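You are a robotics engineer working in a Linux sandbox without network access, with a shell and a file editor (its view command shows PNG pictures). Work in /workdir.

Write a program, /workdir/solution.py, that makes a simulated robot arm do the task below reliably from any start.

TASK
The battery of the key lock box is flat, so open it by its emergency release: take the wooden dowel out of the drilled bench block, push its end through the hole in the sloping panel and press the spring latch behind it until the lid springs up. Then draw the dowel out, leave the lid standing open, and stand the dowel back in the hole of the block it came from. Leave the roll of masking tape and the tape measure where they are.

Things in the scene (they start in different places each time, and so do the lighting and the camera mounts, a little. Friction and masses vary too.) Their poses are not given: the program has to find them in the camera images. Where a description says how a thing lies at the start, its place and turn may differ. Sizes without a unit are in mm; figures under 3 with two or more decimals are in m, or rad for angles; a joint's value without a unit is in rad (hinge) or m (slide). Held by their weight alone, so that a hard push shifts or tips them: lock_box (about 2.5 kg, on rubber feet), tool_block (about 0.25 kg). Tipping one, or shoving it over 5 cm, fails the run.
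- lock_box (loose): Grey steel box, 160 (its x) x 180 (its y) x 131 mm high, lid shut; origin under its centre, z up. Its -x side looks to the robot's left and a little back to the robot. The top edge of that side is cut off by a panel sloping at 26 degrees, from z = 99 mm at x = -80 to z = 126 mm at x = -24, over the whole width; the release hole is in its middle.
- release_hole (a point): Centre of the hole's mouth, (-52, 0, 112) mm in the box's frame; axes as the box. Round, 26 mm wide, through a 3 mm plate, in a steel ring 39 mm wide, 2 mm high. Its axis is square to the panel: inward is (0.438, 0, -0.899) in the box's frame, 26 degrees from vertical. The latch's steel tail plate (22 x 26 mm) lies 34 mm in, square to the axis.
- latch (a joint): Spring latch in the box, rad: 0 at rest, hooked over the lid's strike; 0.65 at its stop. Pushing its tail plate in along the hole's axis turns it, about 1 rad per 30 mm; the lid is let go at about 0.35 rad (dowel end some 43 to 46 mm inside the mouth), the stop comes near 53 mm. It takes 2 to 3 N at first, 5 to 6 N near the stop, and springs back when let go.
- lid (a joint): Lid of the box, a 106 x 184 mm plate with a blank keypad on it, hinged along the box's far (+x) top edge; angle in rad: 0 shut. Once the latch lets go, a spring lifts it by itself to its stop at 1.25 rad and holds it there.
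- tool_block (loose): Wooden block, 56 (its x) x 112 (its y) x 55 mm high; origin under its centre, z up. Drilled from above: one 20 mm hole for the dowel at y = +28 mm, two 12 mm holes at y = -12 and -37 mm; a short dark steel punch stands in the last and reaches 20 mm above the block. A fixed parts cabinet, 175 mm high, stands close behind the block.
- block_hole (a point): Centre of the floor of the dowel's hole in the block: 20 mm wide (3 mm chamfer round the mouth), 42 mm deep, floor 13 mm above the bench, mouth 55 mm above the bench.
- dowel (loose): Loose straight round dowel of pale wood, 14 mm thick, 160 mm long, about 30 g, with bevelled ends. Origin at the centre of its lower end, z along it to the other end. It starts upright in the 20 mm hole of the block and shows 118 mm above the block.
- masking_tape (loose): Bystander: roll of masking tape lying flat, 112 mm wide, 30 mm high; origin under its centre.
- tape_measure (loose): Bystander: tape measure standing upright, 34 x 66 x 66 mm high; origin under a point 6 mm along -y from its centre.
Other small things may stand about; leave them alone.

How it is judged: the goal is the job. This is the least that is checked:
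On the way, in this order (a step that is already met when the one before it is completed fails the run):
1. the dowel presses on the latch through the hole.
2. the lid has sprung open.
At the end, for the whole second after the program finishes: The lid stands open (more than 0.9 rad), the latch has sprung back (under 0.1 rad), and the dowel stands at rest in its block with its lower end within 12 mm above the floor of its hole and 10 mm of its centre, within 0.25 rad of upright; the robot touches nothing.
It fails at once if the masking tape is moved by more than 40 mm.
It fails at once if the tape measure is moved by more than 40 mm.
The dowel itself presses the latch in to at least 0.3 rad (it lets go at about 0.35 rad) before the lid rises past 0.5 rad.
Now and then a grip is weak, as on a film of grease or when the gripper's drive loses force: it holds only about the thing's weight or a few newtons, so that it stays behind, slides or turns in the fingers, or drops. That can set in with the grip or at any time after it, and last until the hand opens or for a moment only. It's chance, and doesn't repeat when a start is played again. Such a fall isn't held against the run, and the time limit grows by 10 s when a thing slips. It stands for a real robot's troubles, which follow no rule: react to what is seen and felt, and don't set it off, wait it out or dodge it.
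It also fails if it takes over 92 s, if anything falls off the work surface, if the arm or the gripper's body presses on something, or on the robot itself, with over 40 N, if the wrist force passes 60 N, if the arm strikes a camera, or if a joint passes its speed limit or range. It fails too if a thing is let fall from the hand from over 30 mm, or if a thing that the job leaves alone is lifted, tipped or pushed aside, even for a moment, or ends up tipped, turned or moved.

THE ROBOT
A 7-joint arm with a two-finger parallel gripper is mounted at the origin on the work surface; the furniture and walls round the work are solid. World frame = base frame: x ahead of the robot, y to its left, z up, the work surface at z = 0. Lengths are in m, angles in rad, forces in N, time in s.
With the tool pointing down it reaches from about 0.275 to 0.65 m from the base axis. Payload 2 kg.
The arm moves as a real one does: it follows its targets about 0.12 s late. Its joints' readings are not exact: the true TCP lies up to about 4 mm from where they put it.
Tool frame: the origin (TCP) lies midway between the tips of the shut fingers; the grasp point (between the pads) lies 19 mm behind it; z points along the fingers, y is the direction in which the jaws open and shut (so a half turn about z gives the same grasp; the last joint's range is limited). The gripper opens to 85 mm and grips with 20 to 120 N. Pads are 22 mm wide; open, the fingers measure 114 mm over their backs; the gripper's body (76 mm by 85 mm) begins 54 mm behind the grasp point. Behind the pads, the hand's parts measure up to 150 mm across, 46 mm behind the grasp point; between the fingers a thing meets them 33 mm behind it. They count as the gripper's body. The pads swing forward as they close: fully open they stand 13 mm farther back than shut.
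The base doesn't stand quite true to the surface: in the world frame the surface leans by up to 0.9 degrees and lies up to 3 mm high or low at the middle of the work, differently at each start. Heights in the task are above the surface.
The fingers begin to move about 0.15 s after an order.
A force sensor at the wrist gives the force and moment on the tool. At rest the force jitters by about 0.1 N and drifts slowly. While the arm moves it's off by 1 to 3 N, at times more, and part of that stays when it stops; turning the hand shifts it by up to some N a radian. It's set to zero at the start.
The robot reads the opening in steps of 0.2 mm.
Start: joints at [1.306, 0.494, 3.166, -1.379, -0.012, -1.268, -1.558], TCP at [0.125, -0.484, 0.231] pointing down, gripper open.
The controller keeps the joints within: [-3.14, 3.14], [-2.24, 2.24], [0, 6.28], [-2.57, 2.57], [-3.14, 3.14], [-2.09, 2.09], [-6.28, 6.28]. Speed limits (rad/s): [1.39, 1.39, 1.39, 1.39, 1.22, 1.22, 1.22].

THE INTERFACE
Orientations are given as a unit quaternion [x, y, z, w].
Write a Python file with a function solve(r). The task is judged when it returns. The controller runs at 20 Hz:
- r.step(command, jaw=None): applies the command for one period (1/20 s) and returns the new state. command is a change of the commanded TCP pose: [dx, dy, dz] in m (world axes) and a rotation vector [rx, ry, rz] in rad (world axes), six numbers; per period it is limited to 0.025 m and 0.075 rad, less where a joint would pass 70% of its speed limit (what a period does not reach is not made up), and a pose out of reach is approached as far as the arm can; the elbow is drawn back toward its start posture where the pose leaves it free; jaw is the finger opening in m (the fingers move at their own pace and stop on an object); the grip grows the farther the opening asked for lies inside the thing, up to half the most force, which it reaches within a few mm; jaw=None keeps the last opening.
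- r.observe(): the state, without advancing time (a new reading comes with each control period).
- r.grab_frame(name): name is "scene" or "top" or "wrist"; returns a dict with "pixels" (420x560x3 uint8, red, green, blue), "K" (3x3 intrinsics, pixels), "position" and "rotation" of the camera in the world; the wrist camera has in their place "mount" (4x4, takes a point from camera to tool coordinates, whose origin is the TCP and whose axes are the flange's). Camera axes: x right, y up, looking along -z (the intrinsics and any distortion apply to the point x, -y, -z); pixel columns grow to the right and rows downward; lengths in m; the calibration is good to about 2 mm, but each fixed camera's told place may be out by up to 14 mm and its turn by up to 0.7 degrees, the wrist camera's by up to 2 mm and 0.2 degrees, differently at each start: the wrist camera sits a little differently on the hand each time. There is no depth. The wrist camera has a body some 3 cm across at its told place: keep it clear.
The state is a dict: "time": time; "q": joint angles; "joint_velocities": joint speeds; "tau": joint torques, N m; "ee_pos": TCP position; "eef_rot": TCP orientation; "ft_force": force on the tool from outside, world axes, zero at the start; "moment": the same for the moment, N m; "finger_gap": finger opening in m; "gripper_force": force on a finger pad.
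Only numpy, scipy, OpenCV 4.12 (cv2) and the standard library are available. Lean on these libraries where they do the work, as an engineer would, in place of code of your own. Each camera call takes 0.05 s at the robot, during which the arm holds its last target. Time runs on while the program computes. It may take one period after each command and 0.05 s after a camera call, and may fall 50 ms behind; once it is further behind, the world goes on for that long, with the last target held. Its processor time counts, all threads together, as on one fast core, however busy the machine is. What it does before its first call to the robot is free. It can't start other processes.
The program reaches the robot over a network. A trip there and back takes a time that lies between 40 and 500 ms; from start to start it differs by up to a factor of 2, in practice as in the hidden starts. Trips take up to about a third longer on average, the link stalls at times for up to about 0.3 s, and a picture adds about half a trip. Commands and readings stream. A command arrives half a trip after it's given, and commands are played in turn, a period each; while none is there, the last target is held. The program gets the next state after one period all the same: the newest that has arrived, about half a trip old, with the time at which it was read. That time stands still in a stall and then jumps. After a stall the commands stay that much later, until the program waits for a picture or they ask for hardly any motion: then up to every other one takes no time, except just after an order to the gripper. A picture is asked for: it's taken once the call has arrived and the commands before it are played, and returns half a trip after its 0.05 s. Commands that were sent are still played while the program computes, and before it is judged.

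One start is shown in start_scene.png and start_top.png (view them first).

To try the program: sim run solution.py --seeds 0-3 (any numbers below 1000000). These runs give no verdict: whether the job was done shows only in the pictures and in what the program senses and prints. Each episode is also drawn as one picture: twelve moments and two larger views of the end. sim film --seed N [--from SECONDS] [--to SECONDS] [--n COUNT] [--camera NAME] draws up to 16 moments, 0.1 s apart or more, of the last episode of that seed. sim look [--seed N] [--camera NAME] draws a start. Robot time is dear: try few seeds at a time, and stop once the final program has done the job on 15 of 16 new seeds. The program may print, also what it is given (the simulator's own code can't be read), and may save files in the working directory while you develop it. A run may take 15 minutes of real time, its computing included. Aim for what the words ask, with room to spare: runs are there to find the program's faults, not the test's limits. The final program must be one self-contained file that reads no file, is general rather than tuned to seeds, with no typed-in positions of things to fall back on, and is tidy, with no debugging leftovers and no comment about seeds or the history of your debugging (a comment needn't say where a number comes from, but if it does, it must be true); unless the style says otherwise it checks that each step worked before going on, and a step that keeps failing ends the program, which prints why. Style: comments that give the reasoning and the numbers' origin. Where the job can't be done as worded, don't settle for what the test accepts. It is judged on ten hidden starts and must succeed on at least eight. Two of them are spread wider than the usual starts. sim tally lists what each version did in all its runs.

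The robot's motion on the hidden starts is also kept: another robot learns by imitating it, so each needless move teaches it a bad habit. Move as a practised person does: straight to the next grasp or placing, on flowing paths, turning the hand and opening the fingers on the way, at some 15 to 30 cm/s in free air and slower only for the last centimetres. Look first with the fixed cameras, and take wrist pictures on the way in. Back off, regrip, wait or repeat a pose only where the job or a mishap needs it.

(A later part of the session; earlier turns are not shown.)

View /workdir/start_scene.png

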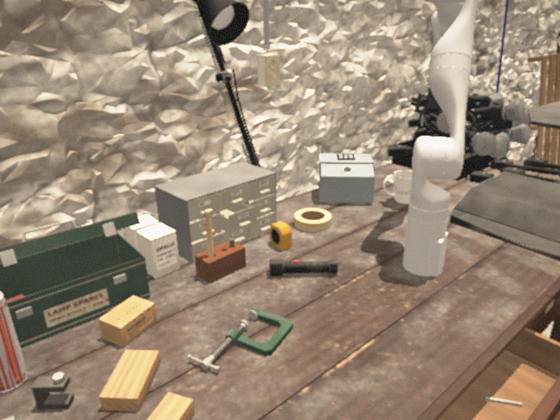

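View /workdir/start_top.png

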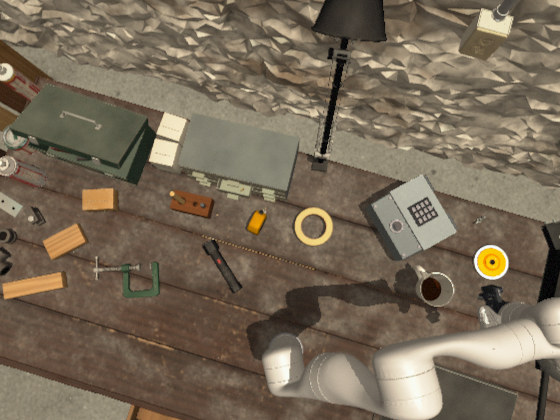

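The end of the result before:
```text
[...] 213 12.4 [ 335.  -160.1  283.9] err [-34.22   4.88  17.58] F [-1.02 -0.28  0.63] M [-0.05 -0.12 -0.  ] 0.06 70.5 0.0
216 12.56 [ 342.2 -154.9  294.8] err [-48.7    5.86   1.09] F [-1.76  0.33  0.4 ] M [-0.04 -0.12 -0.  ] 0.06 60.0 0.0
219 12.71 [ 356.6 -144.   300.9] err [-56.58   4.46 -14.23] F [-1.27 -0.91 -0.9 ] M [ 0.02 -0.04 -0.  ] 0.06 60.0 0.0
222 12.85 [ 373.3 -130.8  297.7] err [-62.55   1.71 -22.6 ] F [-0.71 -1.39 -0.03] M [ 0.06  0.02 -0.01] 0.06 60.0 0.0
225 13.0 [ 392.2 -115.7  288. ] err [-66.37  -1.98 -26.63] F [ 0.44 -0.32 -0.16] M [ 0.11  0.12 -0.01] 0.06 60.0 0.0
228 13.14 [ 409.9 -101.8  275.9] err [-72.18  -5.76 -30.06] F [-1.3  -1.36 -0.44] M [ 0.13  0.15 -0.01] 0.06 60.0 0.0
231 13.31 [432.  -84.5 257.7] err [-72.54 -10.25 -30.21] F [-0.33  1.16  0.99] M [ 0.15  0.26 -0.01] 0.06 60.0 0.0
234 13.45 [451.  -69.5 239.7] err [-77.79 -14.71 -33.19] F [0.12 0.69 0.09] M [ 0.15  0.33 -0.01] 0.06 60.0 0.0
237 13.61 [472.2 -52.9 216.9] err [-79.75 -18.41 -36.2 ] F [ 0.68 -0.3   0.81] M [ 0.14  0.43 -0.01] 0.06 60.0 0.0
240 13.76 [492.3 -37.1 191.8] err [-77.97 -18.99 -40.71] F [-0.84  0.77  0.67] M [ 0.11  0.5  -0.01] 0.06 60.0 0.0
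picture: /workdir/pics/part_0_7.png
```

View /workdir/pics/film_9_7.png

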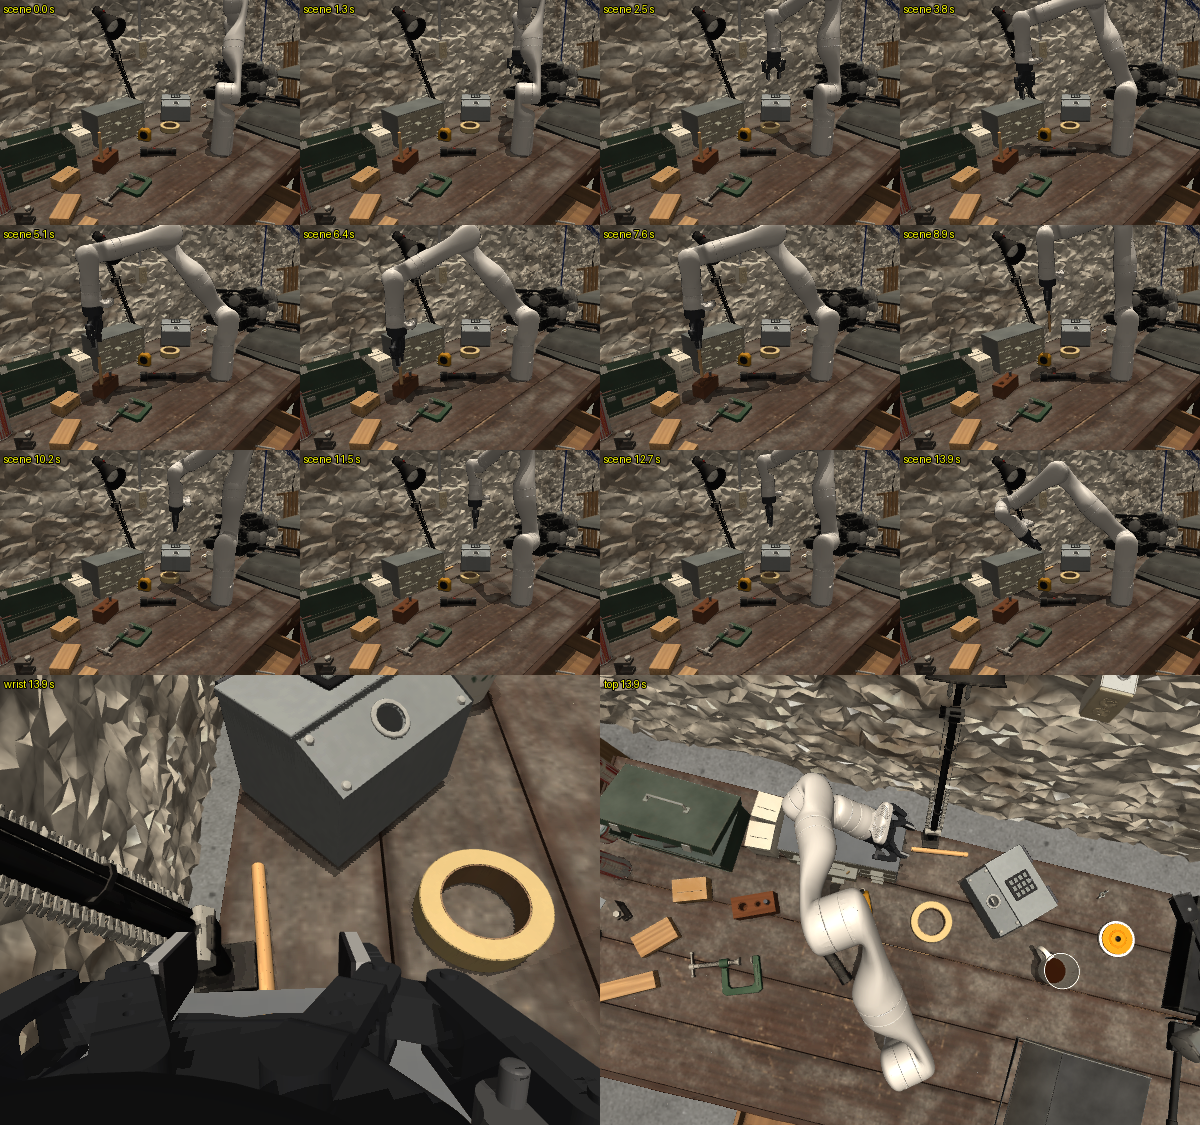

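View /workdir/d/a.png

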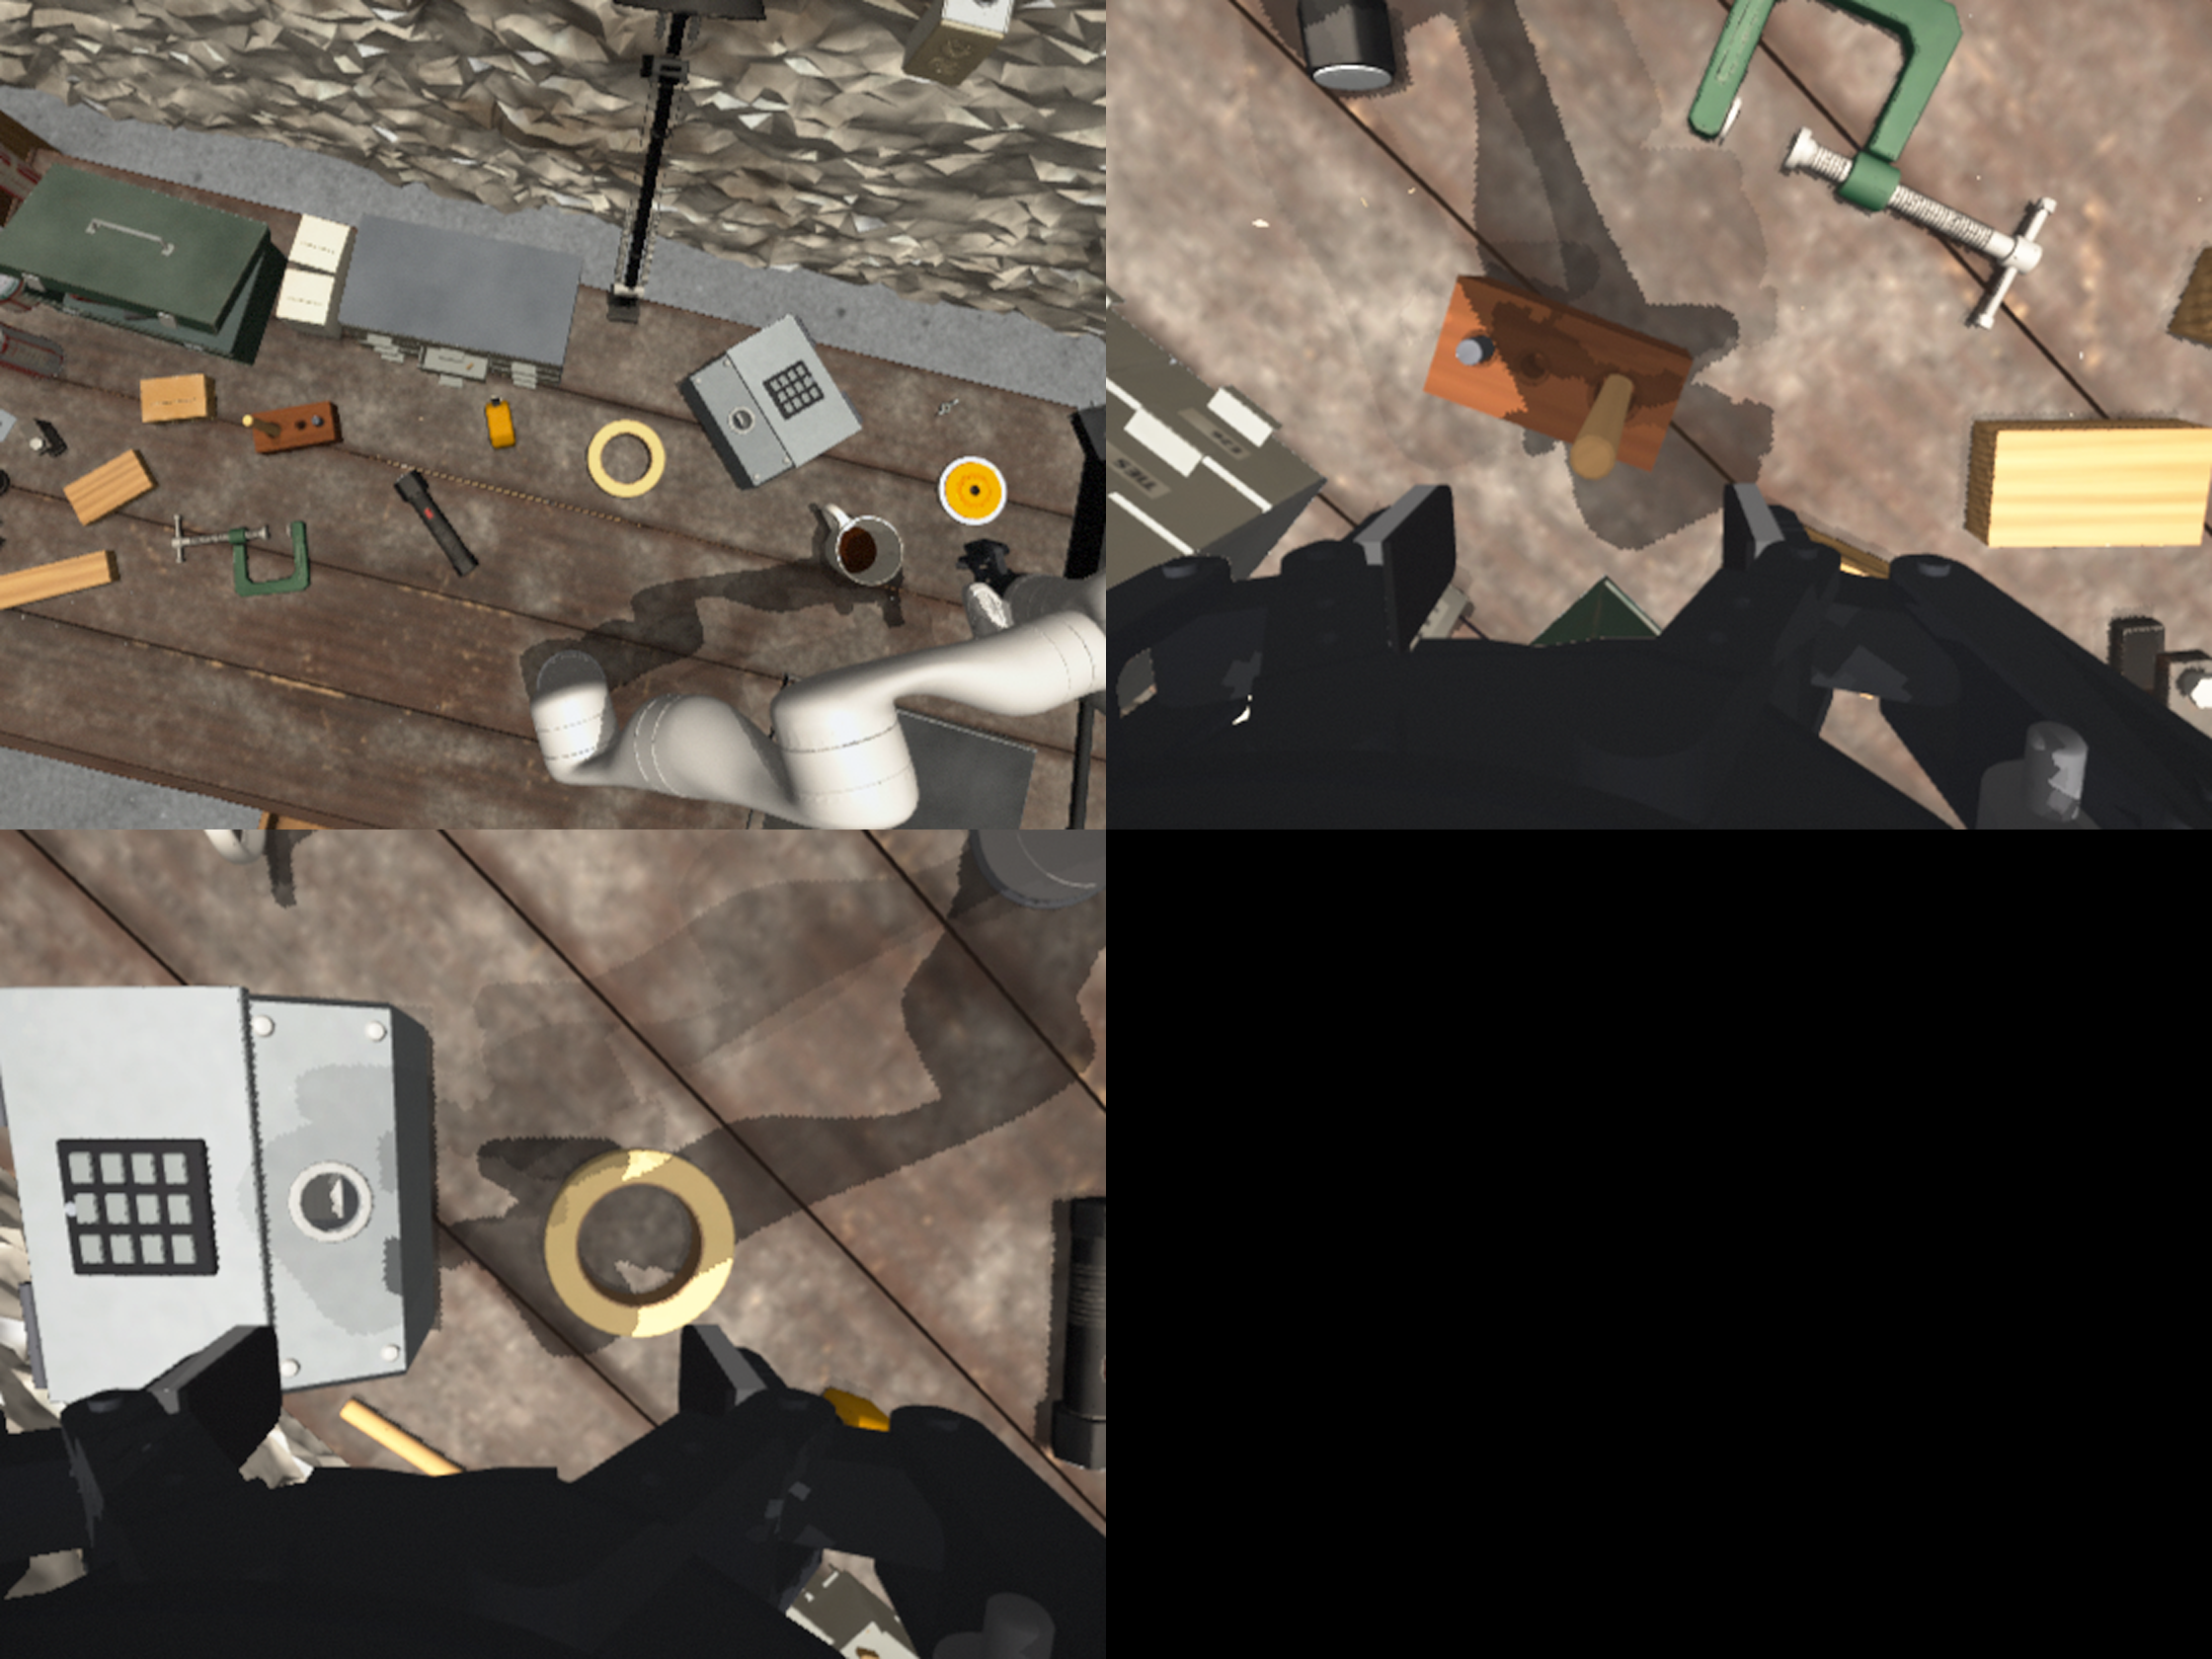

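```bash
cd /workdir; python3 - <<'E'
from ed import *
between('        self.layers = [','# ==== The job','''        self.layers = [(height, cv2.distanceTransform(1 - mask, cv2.DIST_L2, 3)
                        - cv2.distanceTransform(mask, cv2.DIST_L2, 3))
                       for height, mask in ((0.045, things), (0.07, deep_yellow), (0.18, large))]

    def distance(self, points, box, block, shift):
        """From each point to the nearest thing, negative inside; `shift` is the top camera's error."""
        def from_faces(gaps):
            return np.linalg.norm(np.maximum(gaps, 0), axis=1) + np.minimum(gaps.max(axis=1), 0)

        found = [from_faces(np.c_[np.hypot(*points[:, :2].T) - 0.07, points[:, 2] - 0.4])]  # the base
        for height, outside in self.layers:
            level = np.c_[points[:, :2] - shift[:2], np.minimum(points[:, 2], height)]
            pixels = self.view.sample(outside, self.view.project(level)[None])[0]
            aside = pixels * (self.view.eye[2] - level[:, 2]) / self.view.K[0, 0]
            found.append(from_faces(np.c_[aside, points[:, 2] - height]))
        solids = ((block, (0, 0), (0.028, 0.056, BLOCK_TOP)),
                  (block, (0, -0.037), (0.006, 0.006, 0.075)),  # the punch
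                  (box, (0, 0), (0.08, 0.09, 0.11)),
                  (box, (0.025, 0), (0.055, 0.092, 0.135)),
                  (box, (0.07, 0), (0.025, 0.092, 0.235)))  # the open lid
        for pose, middle, half in solids:
            local = Rot.from_rotvec(-pose[3] * UP).apply(points - pose[:3]) - [*middle, 0]
            found.append(from_faces(np.abs(local) - half))
        return np.min(found, axis=0)


''')
between('        gap = clutter.clearance','        joints = self.arm.joint_path','''        distances = clutter.distance(centres, self.box, self.block, self.top_error_at(legs[-1][0]))
        gaps = distances.reshape(len(legs), -1).min(axis=0) - HAND[:, 3]
''')
between('        # In rad of joint travel','    # ---- Hand','''        # In rad of joint travel: each 5 mm short of 12 mm of room is as bad as 1 rad more.
        cost = travel + 200 * np.linalg.norm(np.maximum(0.012 - gaps, 0))
        return cost + 60 * max(0.2 - margin, 0) + 300 * max(missed - 0.003, 0), joints[-1]

''')
rep('''        if not options:
            raise Lost("the dowel lies where the hand cannot take it")
        best = sorted(options, key=lambda option: option[0])[:4]
''','''        best = sorted((o for o in options if o[0] < TOO_RISKY), key=lambda option: option[0])[:4]
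        if not best:
            raise Lost("the dowel lies where the hand has no room to take it")
''')
rep('''

class Job:''','''
TOO_RISKY = 16  # a grasp at this cost overlaps the clutter by more than the map's own margins


class Job:''')
rep('lift = min(0.09,','lift = min(0.07,')
save()
E
python3 t7.py | cut -c1-40
python3 inj.py "p[1]<0.2"; sim run dev.py --seeds 8-9;python3 inj.py "J.lid_open"; sim run dev.py --seeds 10
```

```text
[0.37 0.26 0.25]
0 0.39s [70, 0.08] cost 5.4 1.9 [-75.18 
seed 8: ran (45.48 s, 1.16 s of it while the program computed)
  peaks (forces smoothed over 0.04 s; joint_speed as a share of its limit): {'wrist_N': 4.69, 'joint_speed': 0.66}
  printed:
       fd 4.5 s 1  0.80 [376. 247. 172. 375. 247.  12.]
       INJECT 7.0667 [0.37392625 0.19184384 0.24829858]
    8.0 s, open lid: the dowel left the fingers
       fd 9.6 s 1  0.00 [375. 271. 170. 375. 244.  12.]
       fd 9.6 s 1  0.00 [ 276. -269.  204.  376. -231.   85.]
       fd 9.6 s 1  0.66 [365. -27.  36. 376. 130.   6.]
       plan bench (45, 0.055)
       fd 14.0 s 2  0.69 [365. -19.  38. 377. 137.   5.]
       fd 21.4 s 1 held 0.75 [ 34.  -1. -56. -75.   0.  62.]
    The grip is weak: the dowel's tip has moved by 6 mm in the hand.
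       fd 24.9 s 1  0.79 [373. 250. 172. 375. 247.  12.]
       fd 29.0 s 1  0.79 [372. 249. 172. 375. 249.  12.]
       fd 33.8 s 1 held 0.84 [  0.  -1. -32.  -0.  -1. 128.]
       fd 36.6 s 1 held 0.84 [ -0.  -1. -32.   2.  -1. 128.]
       fd 40.1 s 1 held 0.81 [  0.  -0. -31.  -1.  -1. 129.]
       fd 43.6 s 1  0.80 [374. 247. 172. 375. 248.  12.]
    Done: the lid stands open and the dowel is back in its block.
    saved run 8
seed 9: ran (22.58 s, 0.96 s of it while the program computed)
  peaks (forces smoothed over 0.04 s; joint_speed as a share of its limit): {'wrist_N': 1.37, 'joint_speed': 0.58}
  printed:
       fd 5.0 s 1  0.67 [384. 391. 170. 383. 390.  10.]
       INJECT 8.1583 [0.3623927  0.19942335 0.26674943]
    9.1 s, open lid: the dowel left the fingers
       fd 10.9 s 1  0.00 [383. 414. 168. 383. 387.  11.]
       fd 10.9 s 1  0.00 [ 392. -266.  170.  323. -310.   33.]
       fd 10.9 s 1  0.61 [420. -16.  11. 454. 141.   4.]
       plan bench (45, 0.03)
       fd 15.5 s 2  0.24 [424. -15.   5. 457. 141.   8.]
    15.5 s, pick up: the dowel is no longer where it was seen
       fd 18.5 s 1  0.00 [383. 414. 168. 383. 387.  11.]
       fd 18.5 s 1  0.00 [ 342. -170.  153.  367. -318.   98.]
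       fd 18.5 s 1  0.52 [449.  91. 124. 427. -14.   4.]
    18.5 s, pick up: the dowel lies where the hand has no room to take it
       fd 19.7 s 1  0.00 [383. 414. 168. 383. 387.  11.]
       fd 19.7 s 1  0.00 [ 342. -170.  153.  367. -318.   98.]
       fd 19.7 s 1  0.53 [449.  90. 125. 426. -13.   4.]
    19.7 s, pick up: the dowel lies where the hand has no room to take it
       fd 21.0 s 1  0.00 [383. 414. 168. 383. 387.  11.]
       fd 21.0 s 1  0.00 [ 342. -170.  153.  367. -318.   98.]
       fd 21.0 s 1  0.54 [449.  90. 125. 426. -13.   4.]
    21.0 s, pick up: the dowel lies where the hand has no room to take it
    Giving up: 'pick up' failed 4 times.
    saved run 7
seed 8 drawn, picture: /workdir/pics/film_11_8.png
seed 9 drawn, picture: /workdir/pics/film_11_9.png
2 run
seed 10: ran (21.52 s, 0.36 s of it while the program computed)
  peaks (forces smoothed over 0.04 s; joint_speed as a share of its limit): {'wrist_N': 4.75, 'joint_speed': 0.55}
  printed:
       fd 4.5 s 1  0.85 [377. 233. 174. 376. 234.  14.]
       fd 9.5 s 1 held 0.91 [ -0.   0. -31.   0.   0. 129.]
       fd 12.4 s 1 held 0.91 [ -0.   0. -32.   1.   0. 128.]
       INJECT 12.425 [ 0.36198322 -0.2570653   0.18121395]
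       fd 15.9 s 1 held 0.84 [ -0.   0. -37.   1.   0. 123.]
       fd 19.6 s 1  0.86 [376. 233. 174. 376. 234.  14.]
    Done: the lid stands open and the dowel is back in its block.
    saved run 9
seed 10 drawn, picture: /workdir/pics/film_12_10.png
1 run
Traceback (most recent call last):
  File "/workdir/t7.py", line 13, in <module>
    t=time.time();e,*ang=J.plan_pick(ends);t=time.time()-t
                         ~~~~~~~~~~~^^^^^^
  File "/workdir/solution.py", line 1058, in plan_pick
    raise Lost("the dowel lies where the hand has no room to take it")
solution.Lost: the dowel lies where the hand has no room to take it
```

```bash
cd /workdir; wc -l solution.py; python3 show.py 7 0 2 3 4
```

View /workdir/d/a.png

View /workdir/pics/film_11_8.png

```text
1087 solution.py
0 top 0 0.0 0.32 [ 0.125  -0.4841  0.2313] [ 0.125  -0.4841  0.2313]
1 wrist 82 4.51 4.98 [0.3989 0.3746 0.2322] [0.3978 0.3955 0.2258]
2 wrist 189 10.41 10.88 [ 0.3353 -0.0195  0.283 ] [ 0.3352 -0.0193  0.28  ]
3 wrist 267 15.04 15.52 [ 0.4132 -0.0407  0.1017] [ 0.4143 -0.0408  0.0897]
4 wrist 316 18.04 18.52 [ 0.4139 -0.0435  0.2884] [ 0.4144 -0.0408  0.28  ]
5 wrist 328 19.27 19.74 [ 0.4144 -0.0408  0.28  ] [ 0.4144 -0.0408  0.28  ]
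6 wrist 340 20.5 20.98 [ 0.4144 -0.0408  0.28  ] [ 0.4144 -0.0408  0.28  ]
```

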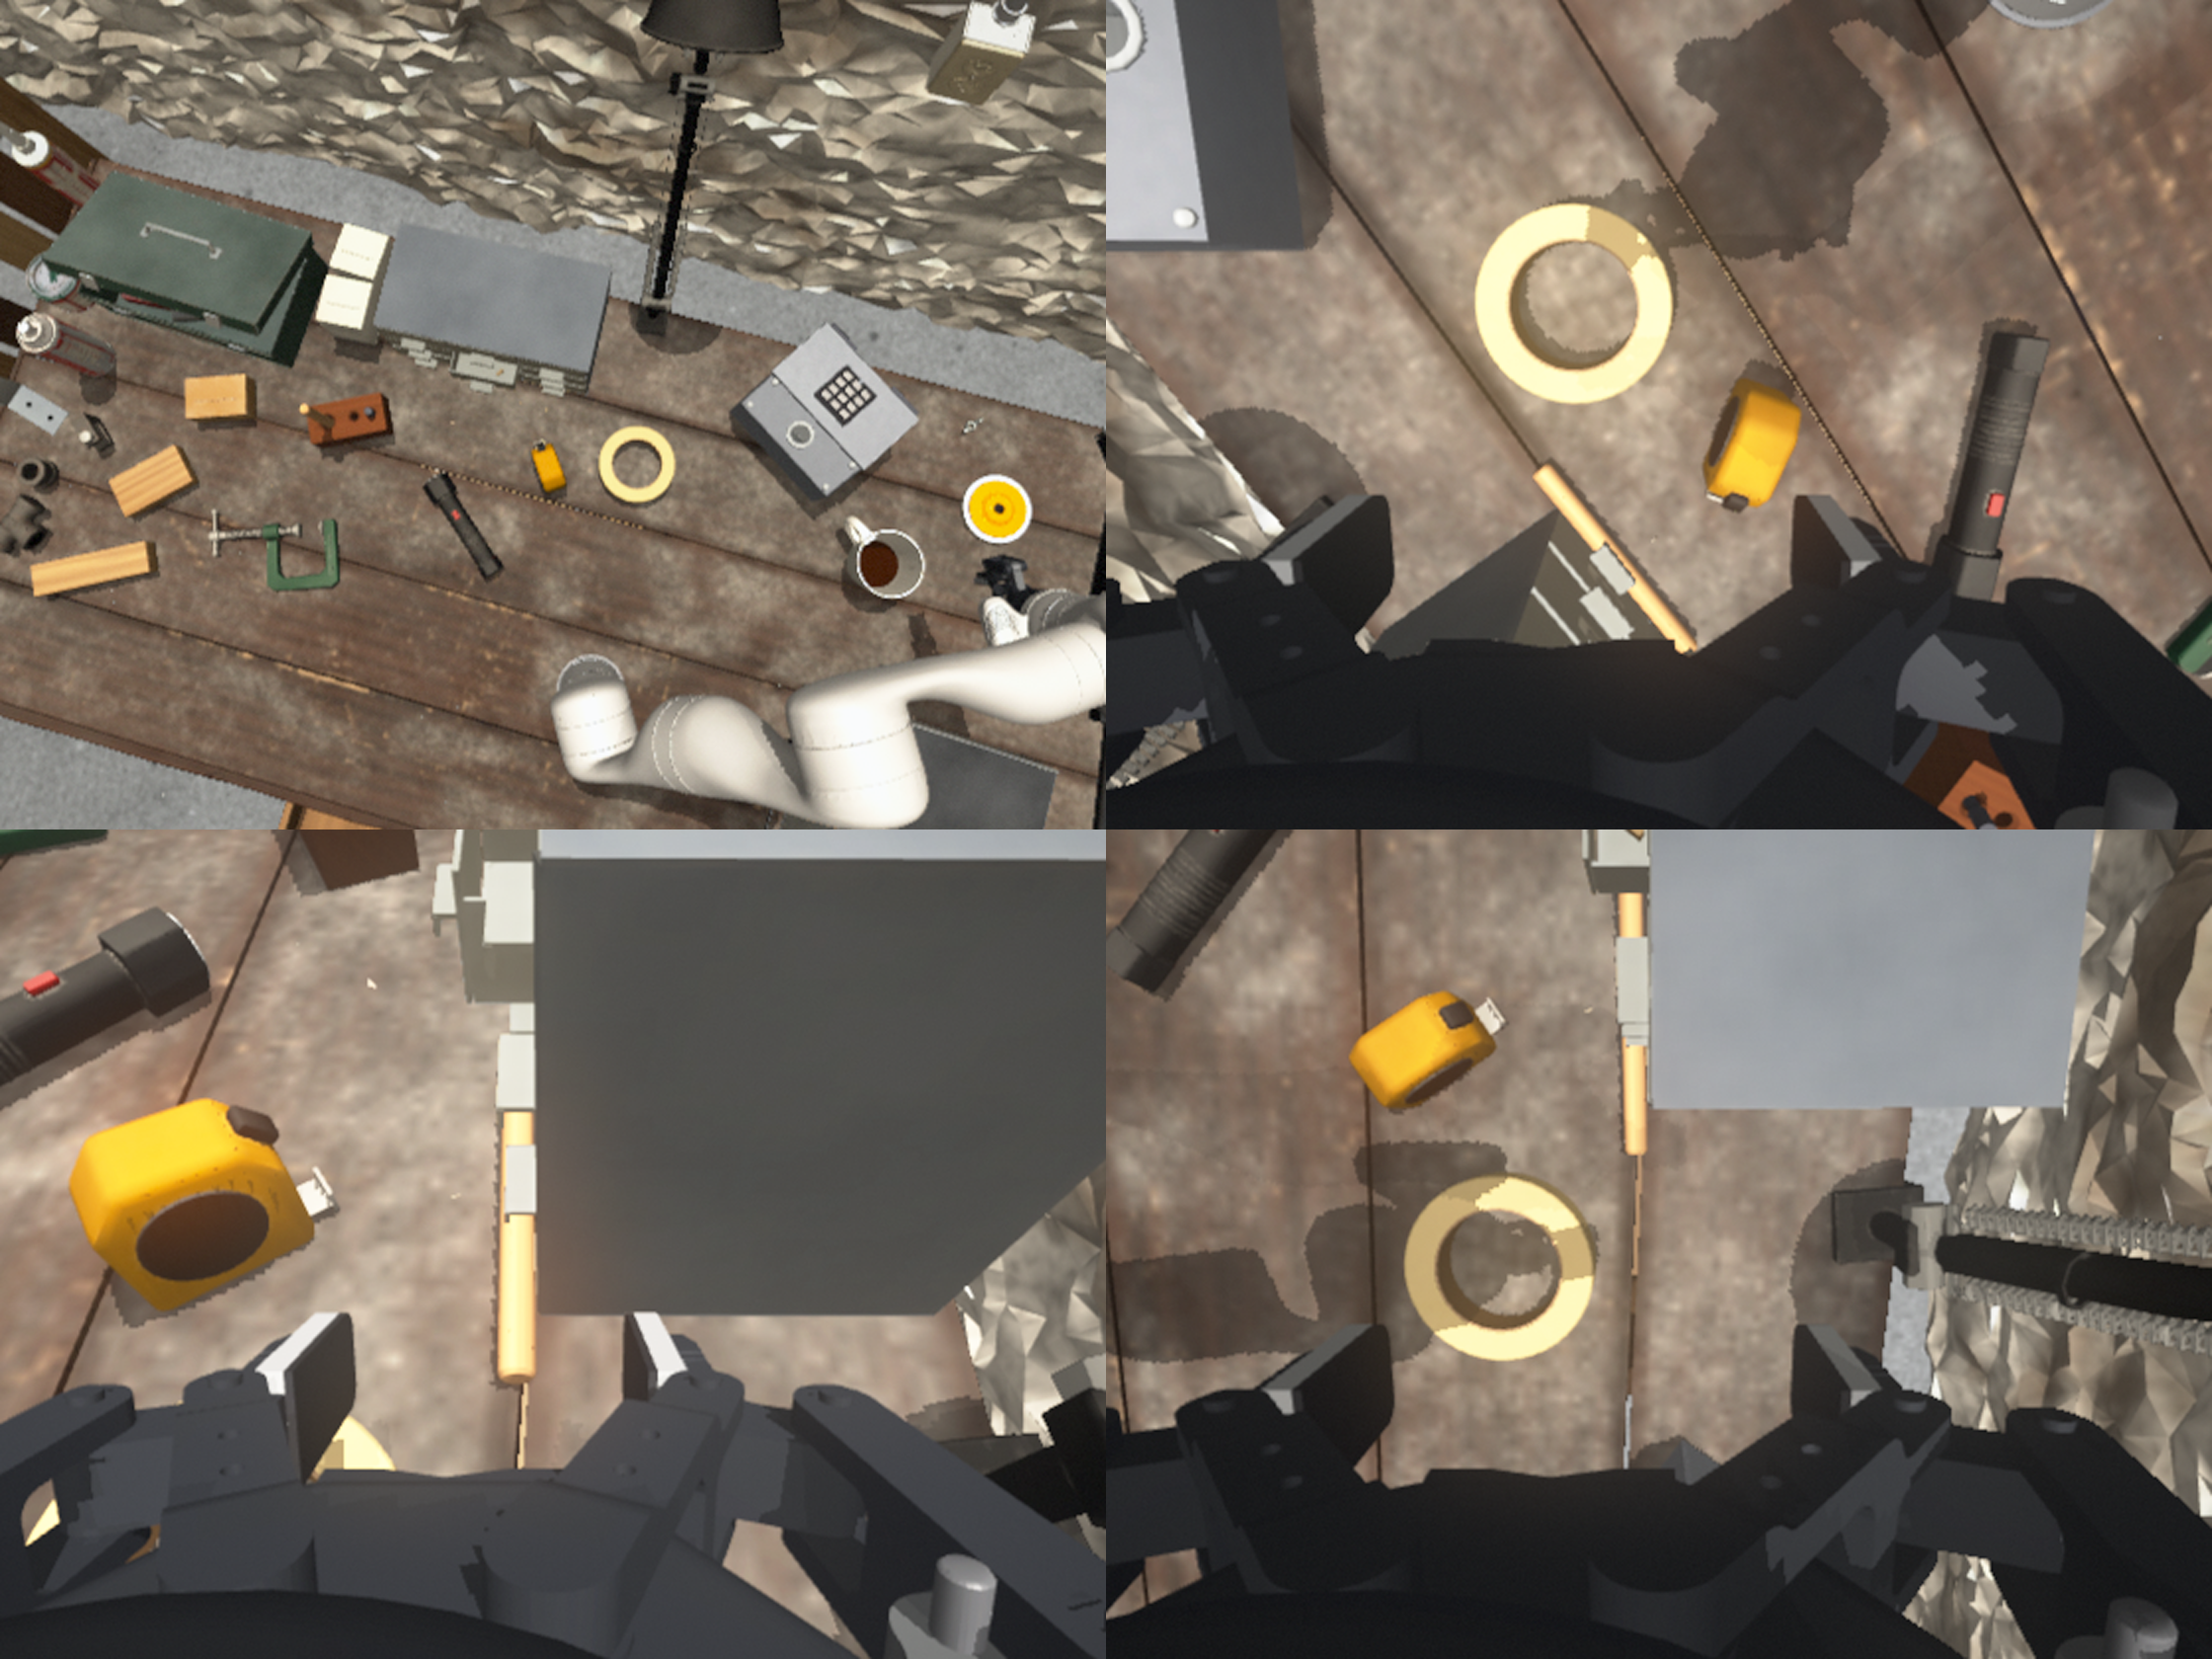

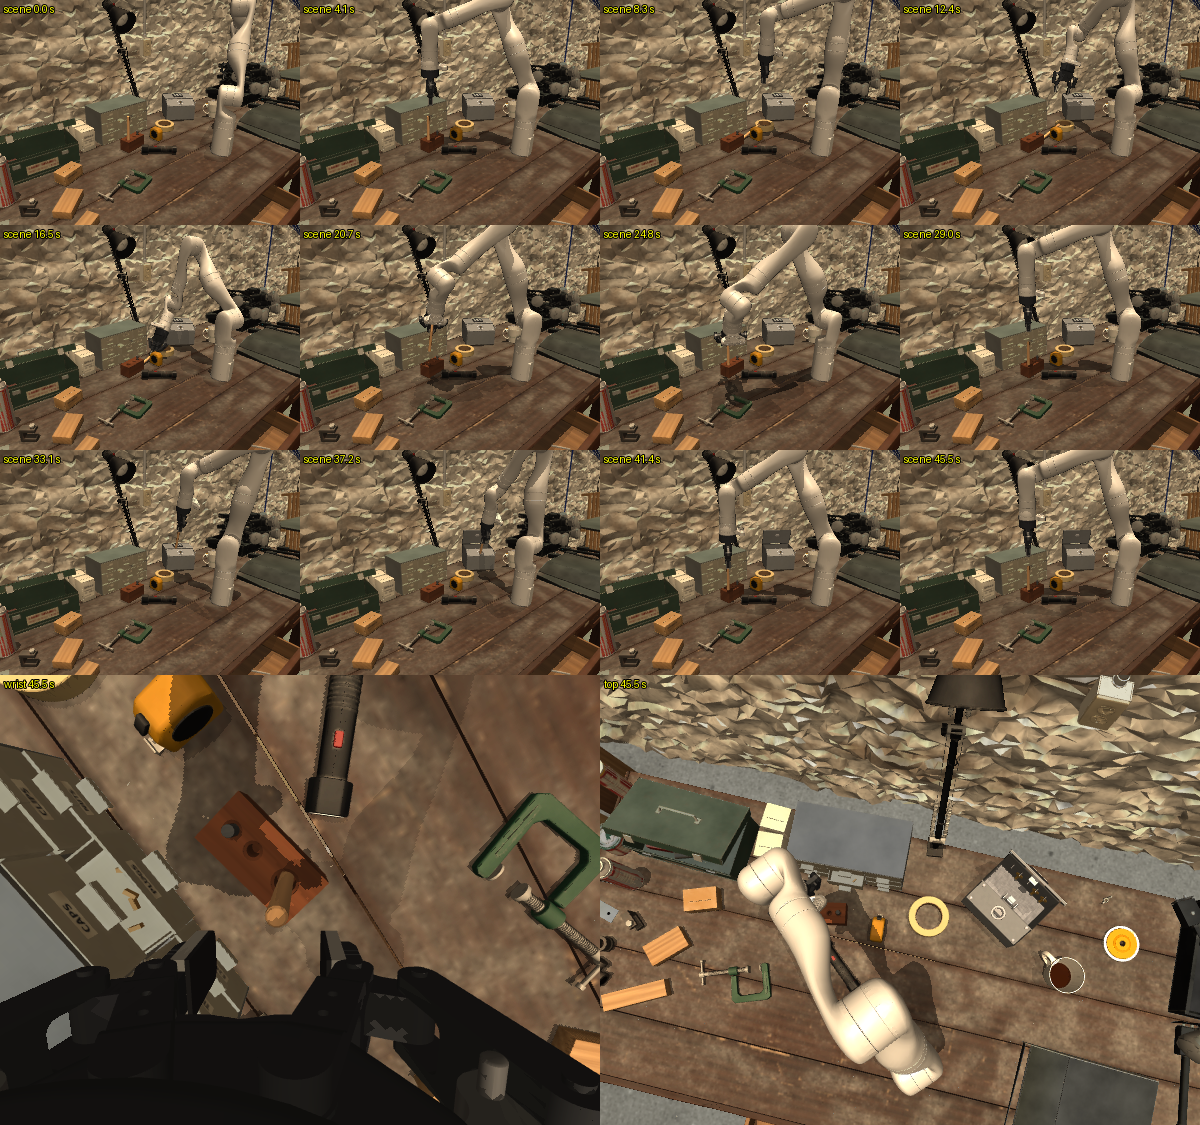

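```bash
cd /workdir; python3 - <<'E'
from ed import *
# geometric way out
rep('''        self.way_out = []  # legs that draw the dowel clear before it is carried
''','')
rep('''        self.block_measured = False
''','''        self.block_measured = False
        self.keypad = None  # how well the shut lid's keypad showed to the wrist camera
''')
rep('''                    self.seat, self.held, self.way_out, self.arm.gripping = None, None, [], False
''','''                    self.note_loss()
''')
rep('''    def next_step(self):''','''    def note_loss(self):
        """A dowel that left the fingers over the block has most likely stayed in it."""
        over_block = np.linalg.norm((self.arm.state["ee_pos"] - place(self.block, BLOCK_MOUTH))[:2]) < 0.05
        self.seat = "block" if self.seat == "hand" and over_block and not self.lid_open else None
        self.held, self.arm.gripping = None, False

    def next_step(self):''')
rep('''    def route(self, way_out''','''    def way_out(self, pos, rot, held):
        """Legs that draw the dowel clear of where it is, before it is carried anywhere."""
        ends = pos + rot.apply(held)
        tip, axis = ends[1], axis_of(ends)
        mouth = self.release_hole()[0]
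        inside = (tip - mouth) @ axis
        if np.linalg.norm(tip - inside * axis - mouth) < 0.02 and inside > -0.015:
            return [(pos - (inside + HOVER) * axis, rot, NEAR_SPEED)]
        mouth = place(self.block, BLOCK_MOUTH)
        if np.linalg.norm((tip - mouth)[:2]) < 0.012 and tip[2] < mouth[2] - 0.015:
            # Centred and upright by the mouth, then up to the punch's height and a little more.
            leg = self.aim(mouth, -UP, rot, held)
            return [leg(0.015, NEAR_SPEED), leg(-HOVER, 0.2)]
        low = min(tip[2], pos[2])
        if low < 0.05:  # off the bench gently, then above the clutter before the hand turns
            return [(pos + 0.02 * UP, rot, 0.08), (pos + (0.16 - low) * UP, rot, NEAR_SPEED)]
        return [(pos + 0.02 * UP, rot, NEAR_SPEED)]

    def route(self, way_out''')
between('        # Straight up until the tip is well out','    def open_lid','\n')
between('    def open_lid','        leg = self.aim(mouth, inward, turn)\n','''    def open_lid(self):
        arm, turn = self.arm, self.working_turn()
        mouth, inward = self.release_hole()
        hover = self.aim(mouth, inward, turn)(-HOVER, 0)
        arm.follow(self.route(self.way_out(arm.pos, arm.rot, self.held), *hover[:2], -inward))
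        view = arm.look()
        self.check_grip(view)
        if self.keypad is not None and self.sees_lid_up(view):
            self.lid_open = True  # an earlier press did it, before a mishap cut it short
            return
        self.box = refine(view, "lock box", BOX_EDGES, self.box)
        self.keypad = edge_score(view, KEYPAD_EDGES, self.box)
        if axis_of(self.held)[2] < np.cos(STRAIGHT):
            raise Mishap("the dowel has turned in the hand")
        mouth, inward = self.release_hole()
''')
rep('''            # The keypad goes up with the lid.
            self.lid_open = edge_score(view, KEYPAD_EDGES, self.box) < 0.4 * keypad
''','''            self.lid_open = self.sees_lid_up(view)
''')
rep('''        self.way_out = [(arm.pos - (max(reached, 0) + HOVER + 0.005) * inward, arm.rot, NEAR_SPEED)]
''','')
rep('''    def renew_grip(''','''    def sees_lid_up(self, view):
        """The keypad is gone from its place: once let go, the lid springs all the way up."""
        return edge_score(view, KEYPAD_EDGES, self.box) < 0.4 * self.keypad

    def renew_grip(''')
rep('''        way_out, self.way_out = self.way_out or [(arm.pos, arm.rot, NEAR_SPEED)], []
''','''        way_out = self.way_out(arm.pos, arm.rot, self.held)
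''')
rep('[2] < 0.012:\n                raise  # stopped at the mouth; deeper than that it has met the floor','[2] < 0.022:\n                raise  # stopped near the mouth; deeper than that it has met the floor')
between('        self.lid_open = self.lid_stands_open()','    def spot_dowel','''        self.check_lid()

    def check_lid(self):
        """Have the top camera confirm the lid's state, unless the arm hides the box from it."""
        if self.keypad is None:
            return
        view, box = self.arm.look("top"), self.rough[0]
        panel, keypad = (edge_score(view, edges, box) / edge_score(self.first_view, edges, box)
                         for edges in (PANEL_EDGES, KEYPAD_EDGES))
        if panel > 0.6:
            self.lid_open = keypad < 0.4

''')
between('    def way_out_from','    def plan_pick','')
rep('self.way_out_from(order, pos, rot), q))','self.way_out(pos, rot, held), q))')
rep('''        way_out = self.way_out_from(ends, pos, rot)
        self.grip(ends)
        self.way_out = way_out
''','''        self.grip(ends)
''')
rep('(0.013, 0.03, 0.055, 0.08)','(0.013, 0.02, 0.03, 0.055, 0.08)')
rep('''            cost += 1.2 * max(angle - 45, 0) * (DOWEL_LEN - from_top) + 10 * from_top''','''            cost += 1.2 * max(angle - 45, 0) * (DOWEL_LEN - from_top) + 20 * abs(from_top - 0.035)''')
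rep('''            if contrast < SEEN:
                raise Lost("the dowel is no longer''','''            if contrast < 0.7 * SEEN:  # some of it may be hidden from this side
                raise Lost("the dowel is no longer''')
rep('np.concatenate([1.5 * np.arctan(height / 0.003), np','np.concatenate([2 * np.arctan(height / 0.004) + height / 0.06,\n                               np')
between('    def grip(self, ends)','    def let_go','''    def grip(self, ends):
        """Close on the dowel, whose ends are known in the world."""
        arm = self.arm
        for _ in range(3):
            arm.wait(30, GRIP_JAW, lambda state: state["finger_gap"] < 2 * DOWEL_R + 0.001)
            if arm.state["gripper_force"] > FIRM or arm.wait(5, until=lambda state: state["gripper_force"] > FIRM):
                held = arm.rot.inv().apply(ends - arm.pos)
                held[:, 1] = 0  # the pads centre it
                self.seat, self.held, self.slipped, arm.gripping = "hand", held, False, True
                return
            missed = arm.empty()
            arm.wait(30, 0.024, lambda state: state["finger_gap"] > 0.02)
            if missed:
                break
        self.seat = None
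        raise Lost("the fingers got no firm grip")

''')
rep('self.arm.state["gripper_force"] < 10:','self.arm.state["gripper_force"] < FIRM:')
rep('TIGHT_JAW =','FIRM = 15.0  # a pad force under half of that is a weak grip\nTIGHT_JAW =')
rep('''            if force > BUMP_FORCE and stride''','''            fast = np.linalg.norm(stride) > 0.1 * DT  # the sensor errs more at speed
            if force > BUMP_FORCE * (1 + fast) and stride''')
save()
t=open('inj.py').read().replace("_S['n']=5","_S['n']='''+sys.argv[2]+'''");open('inj.py','w').write(t)
E
python3 inj.py "J.lid_open" 14; sim run dev.py --seeds 11;python3 inj.py "True" 14; sim run dev.py --seeds 12; python3 inj.py "J.lid_open and p[1]>-0.05" 5; sim run dev.py --seeds 13-14
```

```text
seed 11: stopped at 92.01 s: out of time (92.01 s, 1.4 s of it while the program computed)
  peaks (forces smoothed over 0.04 s; joint_speed as a share of its limit): {'wrist_N': 29.77, 'joint_speed': 0.7}
  printed:
       fd 5.0 s 1  0.57 [311. 393. 167. 325. 397.   7.]
       fd 10.7 s 1 held 0.70 [  0.  -2. -17.   1.  -1. 143.]
    The grip is weak: the dowel's tip has moved by 16 mm in the hand.
       fd 13.4 s 1 held 0.72 [  0.  -3. -17.   1.  -1. 143.]
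       fd 14.6 s 1 held 0.74 [  0.  -3. -22.   0.  -1. 138.]
       fd 15.8 s 1 held 0.70 [  1.  -3. -22.   0.  -1. 138.]
       fd 17.0 s 1 held 0.71 [  1.  -3. -23.   1.  -1. 137.]
       fd 18.2 s 1 held 0.67 [  1.  -4. -26.   0.  -1. 134.]
       INJECT 18.225 [ 0.34706869 -0.23066209  0.18466639]
    21.2 s, open lid: the fingers got no firm grip
       fd 23.6 s 1  0.00 [323. 420. 165. 323. 393.   8.]
       fd 23.6 s 1  0.84 [ 357. -266.  132.  381. -243.  -24.]
       fd 23.6 s 1  0.45 [ 373. -278.   71.  348. -135.    4.]
       plan box (0, 0.013)
       fd 28.4 s 2  0.72 [ 348. -228.  122.  396. -374.   78.]
    66.2 s, pick up: the fingers got no firm grip
       fd 71.2 s 1  0.00 [323. 420. 165. 323. 393.   8.]
       fd 71.2 s 1  0.53 [ 351. -242.  211.  358. -275.   54.]
       fd 71.2 s 1  0.58 [ 362. -289.   38.  313. -140.    4.]
       plan box (0, 0.013)
       fd 73.3 s 2  0.74 [ 334. -196.  117.  382. -348.   98.]
    78.8 s, pick up: the fingers got no firm grip
       fd 84.2 s 1  0.00 [323. 420. 165. 323. 393.   8.]
       fd 84.2 s 1  0.56 [ 358. -289.  221.  358. -258.   64.]
       fd 84.2 s 1  0.35 [ 357. -252.   27.  308. -102.    4.]
       plan box (0, 0.013)
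       fd 89.0 s 2  0.39 [ 361. -269.  141.  355. -230.  -14.]
    91.5 s, pick up: the hand met 14 N
    saved run 10
seed 11 drawn, picture: /workdir/pics/film_13_11.png
1 run
seed 12: stopped at 92.01 s: out of time (92.01 s, 3.23 s of it while the program computed)
  peaks (forces smoothed over 0.04 s; joint_speed as a share of its limit): {'wrist_N': 2.42, 'joint_speed': 0.7}
  printed:
       fd 6.6 s 1  0.21 [303. 614. 175. 311. 622.  16.]
    6.6 s, take from block: the dowel is not in the block
       fd 15.8 s 1  0.00 [310. 645. 174. 310. 618.  16.]
       fd 15.8 s 1  0.00 [ 341. -110.  153.  357. -261.  105.]
       fd 15.8 s 1  0.19 [191. 647.  10. 178. 807.  10.]
       fd 21.9 s 1  0.00 [310. 645. 174. 310. 618.  16.]
       fd 21.9 s 1  0.00 [ 341. -110.  153.  357. -261.  105.]
       fd 27.5 s 1  0.00 [310. 645. 174. 310. 618.  16.]
       fd 27.5 s 1  0.00 [ 341. -110.  153.  357. -261.  105.]
       fd 27.5 s 1  0.24 [192. 648.  10. 174. 807.  10.]
       fd 33.9 s 1  0.00 [310. 645. 174. 310. 618.  16.]
       fd 33.9 s 1  0.00 [ 341. -110.  153.  357. -261.  105.]
       fd 36.7 s 1  0.00 [310. 645. 174. 310. 618.  16.]
       fd 36.7 s 1  0.02 [ 327. -142.  204.  361. -251.   92.]
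       fd 36.7 s 1  0.00 [353. -64.  10. 424.  80.  10.]
    36.7 s, look for dowel: the dowel is nowhere to be seen
       fd 38.0 s 1  0.00 [310. 645. 174. 310. 618.  16.]
       fd 38.0 s 1  0.07 [ 325. -145.  202.  361. -253.   89.]
       fd 38.0 s 1  0.00 [353. -64.  10. 424.  79.  10.]
       fd 41.6 s 1  0.00 [310. 645. 174. 310. 618.  16.]
       fd 41.6 s 1  0.00 [ 341. -110.  153.  357. -261.  105.]
       fd 47.2 s 1  0.00 [310. 645. 174. 310. 618.  16.]
       fd 47.2 s 1  0.00 [ 341. -110.  153.  357. -261.  105.]
       fd 47.2 s 1  0.22 [192. 648.  10. 174. 807.  10.]
       fd 53.5 s 1  0.00 [310. 645. 174. 310. 618.  16.]
       fd 53.5 s 1  0.00 [ 341. -110.  153.  357. -261.  105.]
       fd 56.3 s 1  0.00 [310. 645. 174. 310. 618.  16.]
       fd 56.3 s 1  0.04 [ 327. -143.  205.  360. -251.   92.]
       fd 56.3 s 1  0.06 [344. -60.  11. 424.  78.   9.]
    56.3 s, look for dowel: the dowel is nowhere to be seen
       fd 57.6 s 1  0.00 [310. 645. 174. 310. 618.  16.]
       fd 57.6 s 1  0.03 [ 327. -139.  198.  362. -254.   92.]
       fd 57.6 s 1  0.00 [353. -64.  10. 424.  79.  10.]
       fd 61.2 s 1  0.00 [310. 645. 174. 310. 618.  16.]
       fd 61.2 s 1  0.00 [ 341. -110.  153.  357. -261.  105.]
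       fd 66.9 s 1  0.00 [310. 645. 174. 310. 618.  16.]
       fd 66.9 s 1  0.00 [ 341. -110.  153.  357. -261.  105.]
       fd 66.9 s 1  0.21 [198. 649.  10. 173. 807.  10.]
       fd 73.3 s 1  0.00 [310. 645. 174. 310. 618.  16.]
       fd 73.3 s 1  0.00 [ 341. -110.  153.  357. -261.  105.]
       fd 76.1 s 1  0.00 [310. 645. 174. 310. 618.  16.]
       fd 76.1 s 1  0.03 [ 328. -137.  192.  362. -256.   92.]
       fd 76.1 s 1  0.00 [360. -49.  10. 431.  94.  10.]
    76.1 s, look for dowel: the dowel is nowhere to be seen
       fd 77.4 s 1  0.00 [310. 645. 174. 310. 618.  16.]
       fd 77.4 s 1  0.06 [ 327. -143.  204.  363. -251.   92.]
       fd 77.4 s 1  0.00 [353. -64.  10. 424.  80.  10.]
       fd 81.1 s 1  0.00 [310. 645. 174. 310. 618.  16.]
       fd 81.1 s 1  0.00 [ 341. -110.  153.  357. -261.  105.]
       fd 86.6 s 1  0.00 [310. 645. 174. 310. 618.  16.]
       fd 86.6 s 1  0.00 [ 341. -110.  153.  357. -261.  105.]
       fd 86.6 s 1  0.23 [203. 661.  10. 167. 817.  10.]
    saved run 11
seed 12 drawn, picture: /workdir/pics/film_14_12.png
1 run
seed 13: ran (40.71 s, 0.77 s of it while the program computed)
  peaks (forces smoothed over 0.04 s; joint_speed as a share of its limit): {'wrist_N': 45.31, 'joint_speed': 0.62}
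  printed:
       fd 5.2 s 1  0.69 [375. 378. 175. 375. 379.  15.]
       fd 10.8 s 1 held 0.74 [  0.  -2. -30.   0.  -2. 130.]
       fd 13.8 s 1 held 0.68 [ -0.  -2. -31.   2.  -2. 129.]
       INJECT 15.2083 [ 0.33925415 -0.04010392  0.2834486 ]
    16.3 s, stand in block: the dowel left the fingers
       fd 17.8 s 1  0.00 [375. 402. 173. 375. 375.  16.]
       fd 17.8 s 1  0.00 [ 358. -124.  148.  376. -275.   98.]
       fd 17.8 s 1  0.77 [352.  -1.   8. 425. 141.   8.]
       plan bench (55, 0.055)
       fd 22.9 s 2  0.41 [354.  -6.   6. 427. 137.   5.]
       fd 31.7 s 1 held 0.87 [ 41.  -2. -27. -86.  -3.  70.]
    The grip is weak: the dowel's tip has moved by 7 mm in the hand.
    33.3 s, stand in block: the hand met 12 N
       fd 34.7 s 1 held 0.88 [ 41.  -2. -28. -86.  -3.  70.]
    36.2 s, stand in block: the hand met 10 N
       fd 37.5 s 1 held 0.88 [ 40.  -2. -27. -87.  -2.  70.]
    39.0 s, stand in block: the hand met 11 N
    Giving up: 'stand in block' failed 4 times.
    saved run 13
seed 14: ran (38.4 s, 0.95 s of it while the program computed)
  peaks (forces smoothed over 0.04 s; joint_speed as a share of its limit): {'wrist_N': 4.54, 'joint_speed': 0.7}
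  printed:
       fd 5.1 s 1  0.65 [319. 396. 171. 322. 396.  11.]
       fd 11.0 s 1 held 0.68 [  0.  -2. -30.  -0.  -1. 130.]
       fd 13.9 s 1 held 0.59 [ -0.  -2. -31.   0.  -2. 129.]
       INJECT 15.4833 [ 0.33378479 -0.04779381  0.28745253]
    16.4 s, stand in block: the dowel left the fingers
       fd 17.9 s 1  0.00 [321. 419. 169. 321. 392.  11.]
       fd 17.9 s 1  0.00 [ 339. -167.  160.  365. -314.  103.]
       fd 17.9 s 1  0.69 [365. -28.   7. 426. 120.   7.]
       plan bench (55, 0.055)
       fd 22.9 s 2  0.55 [366. -29.   7. 426. 120.   7.]
       fd 31.6 s 1 held 0.67 [ 41.  -1. -29. -85.  -2.  69.]
    The grip is weak: the dowel's tip has moved by 7 mm in the hand.
       fd 36.4 s 1  0.80 [314. 400. 171. 321. 396.  11.]
    Done: the lid stands open and the dowel is back in its block.
    saved run 12
seed 13 drawn, picture: /workdir/pics/film_16_13.png
seed 14 drawn, picture: /workdir/pics/film_16_14.png
2 run
```

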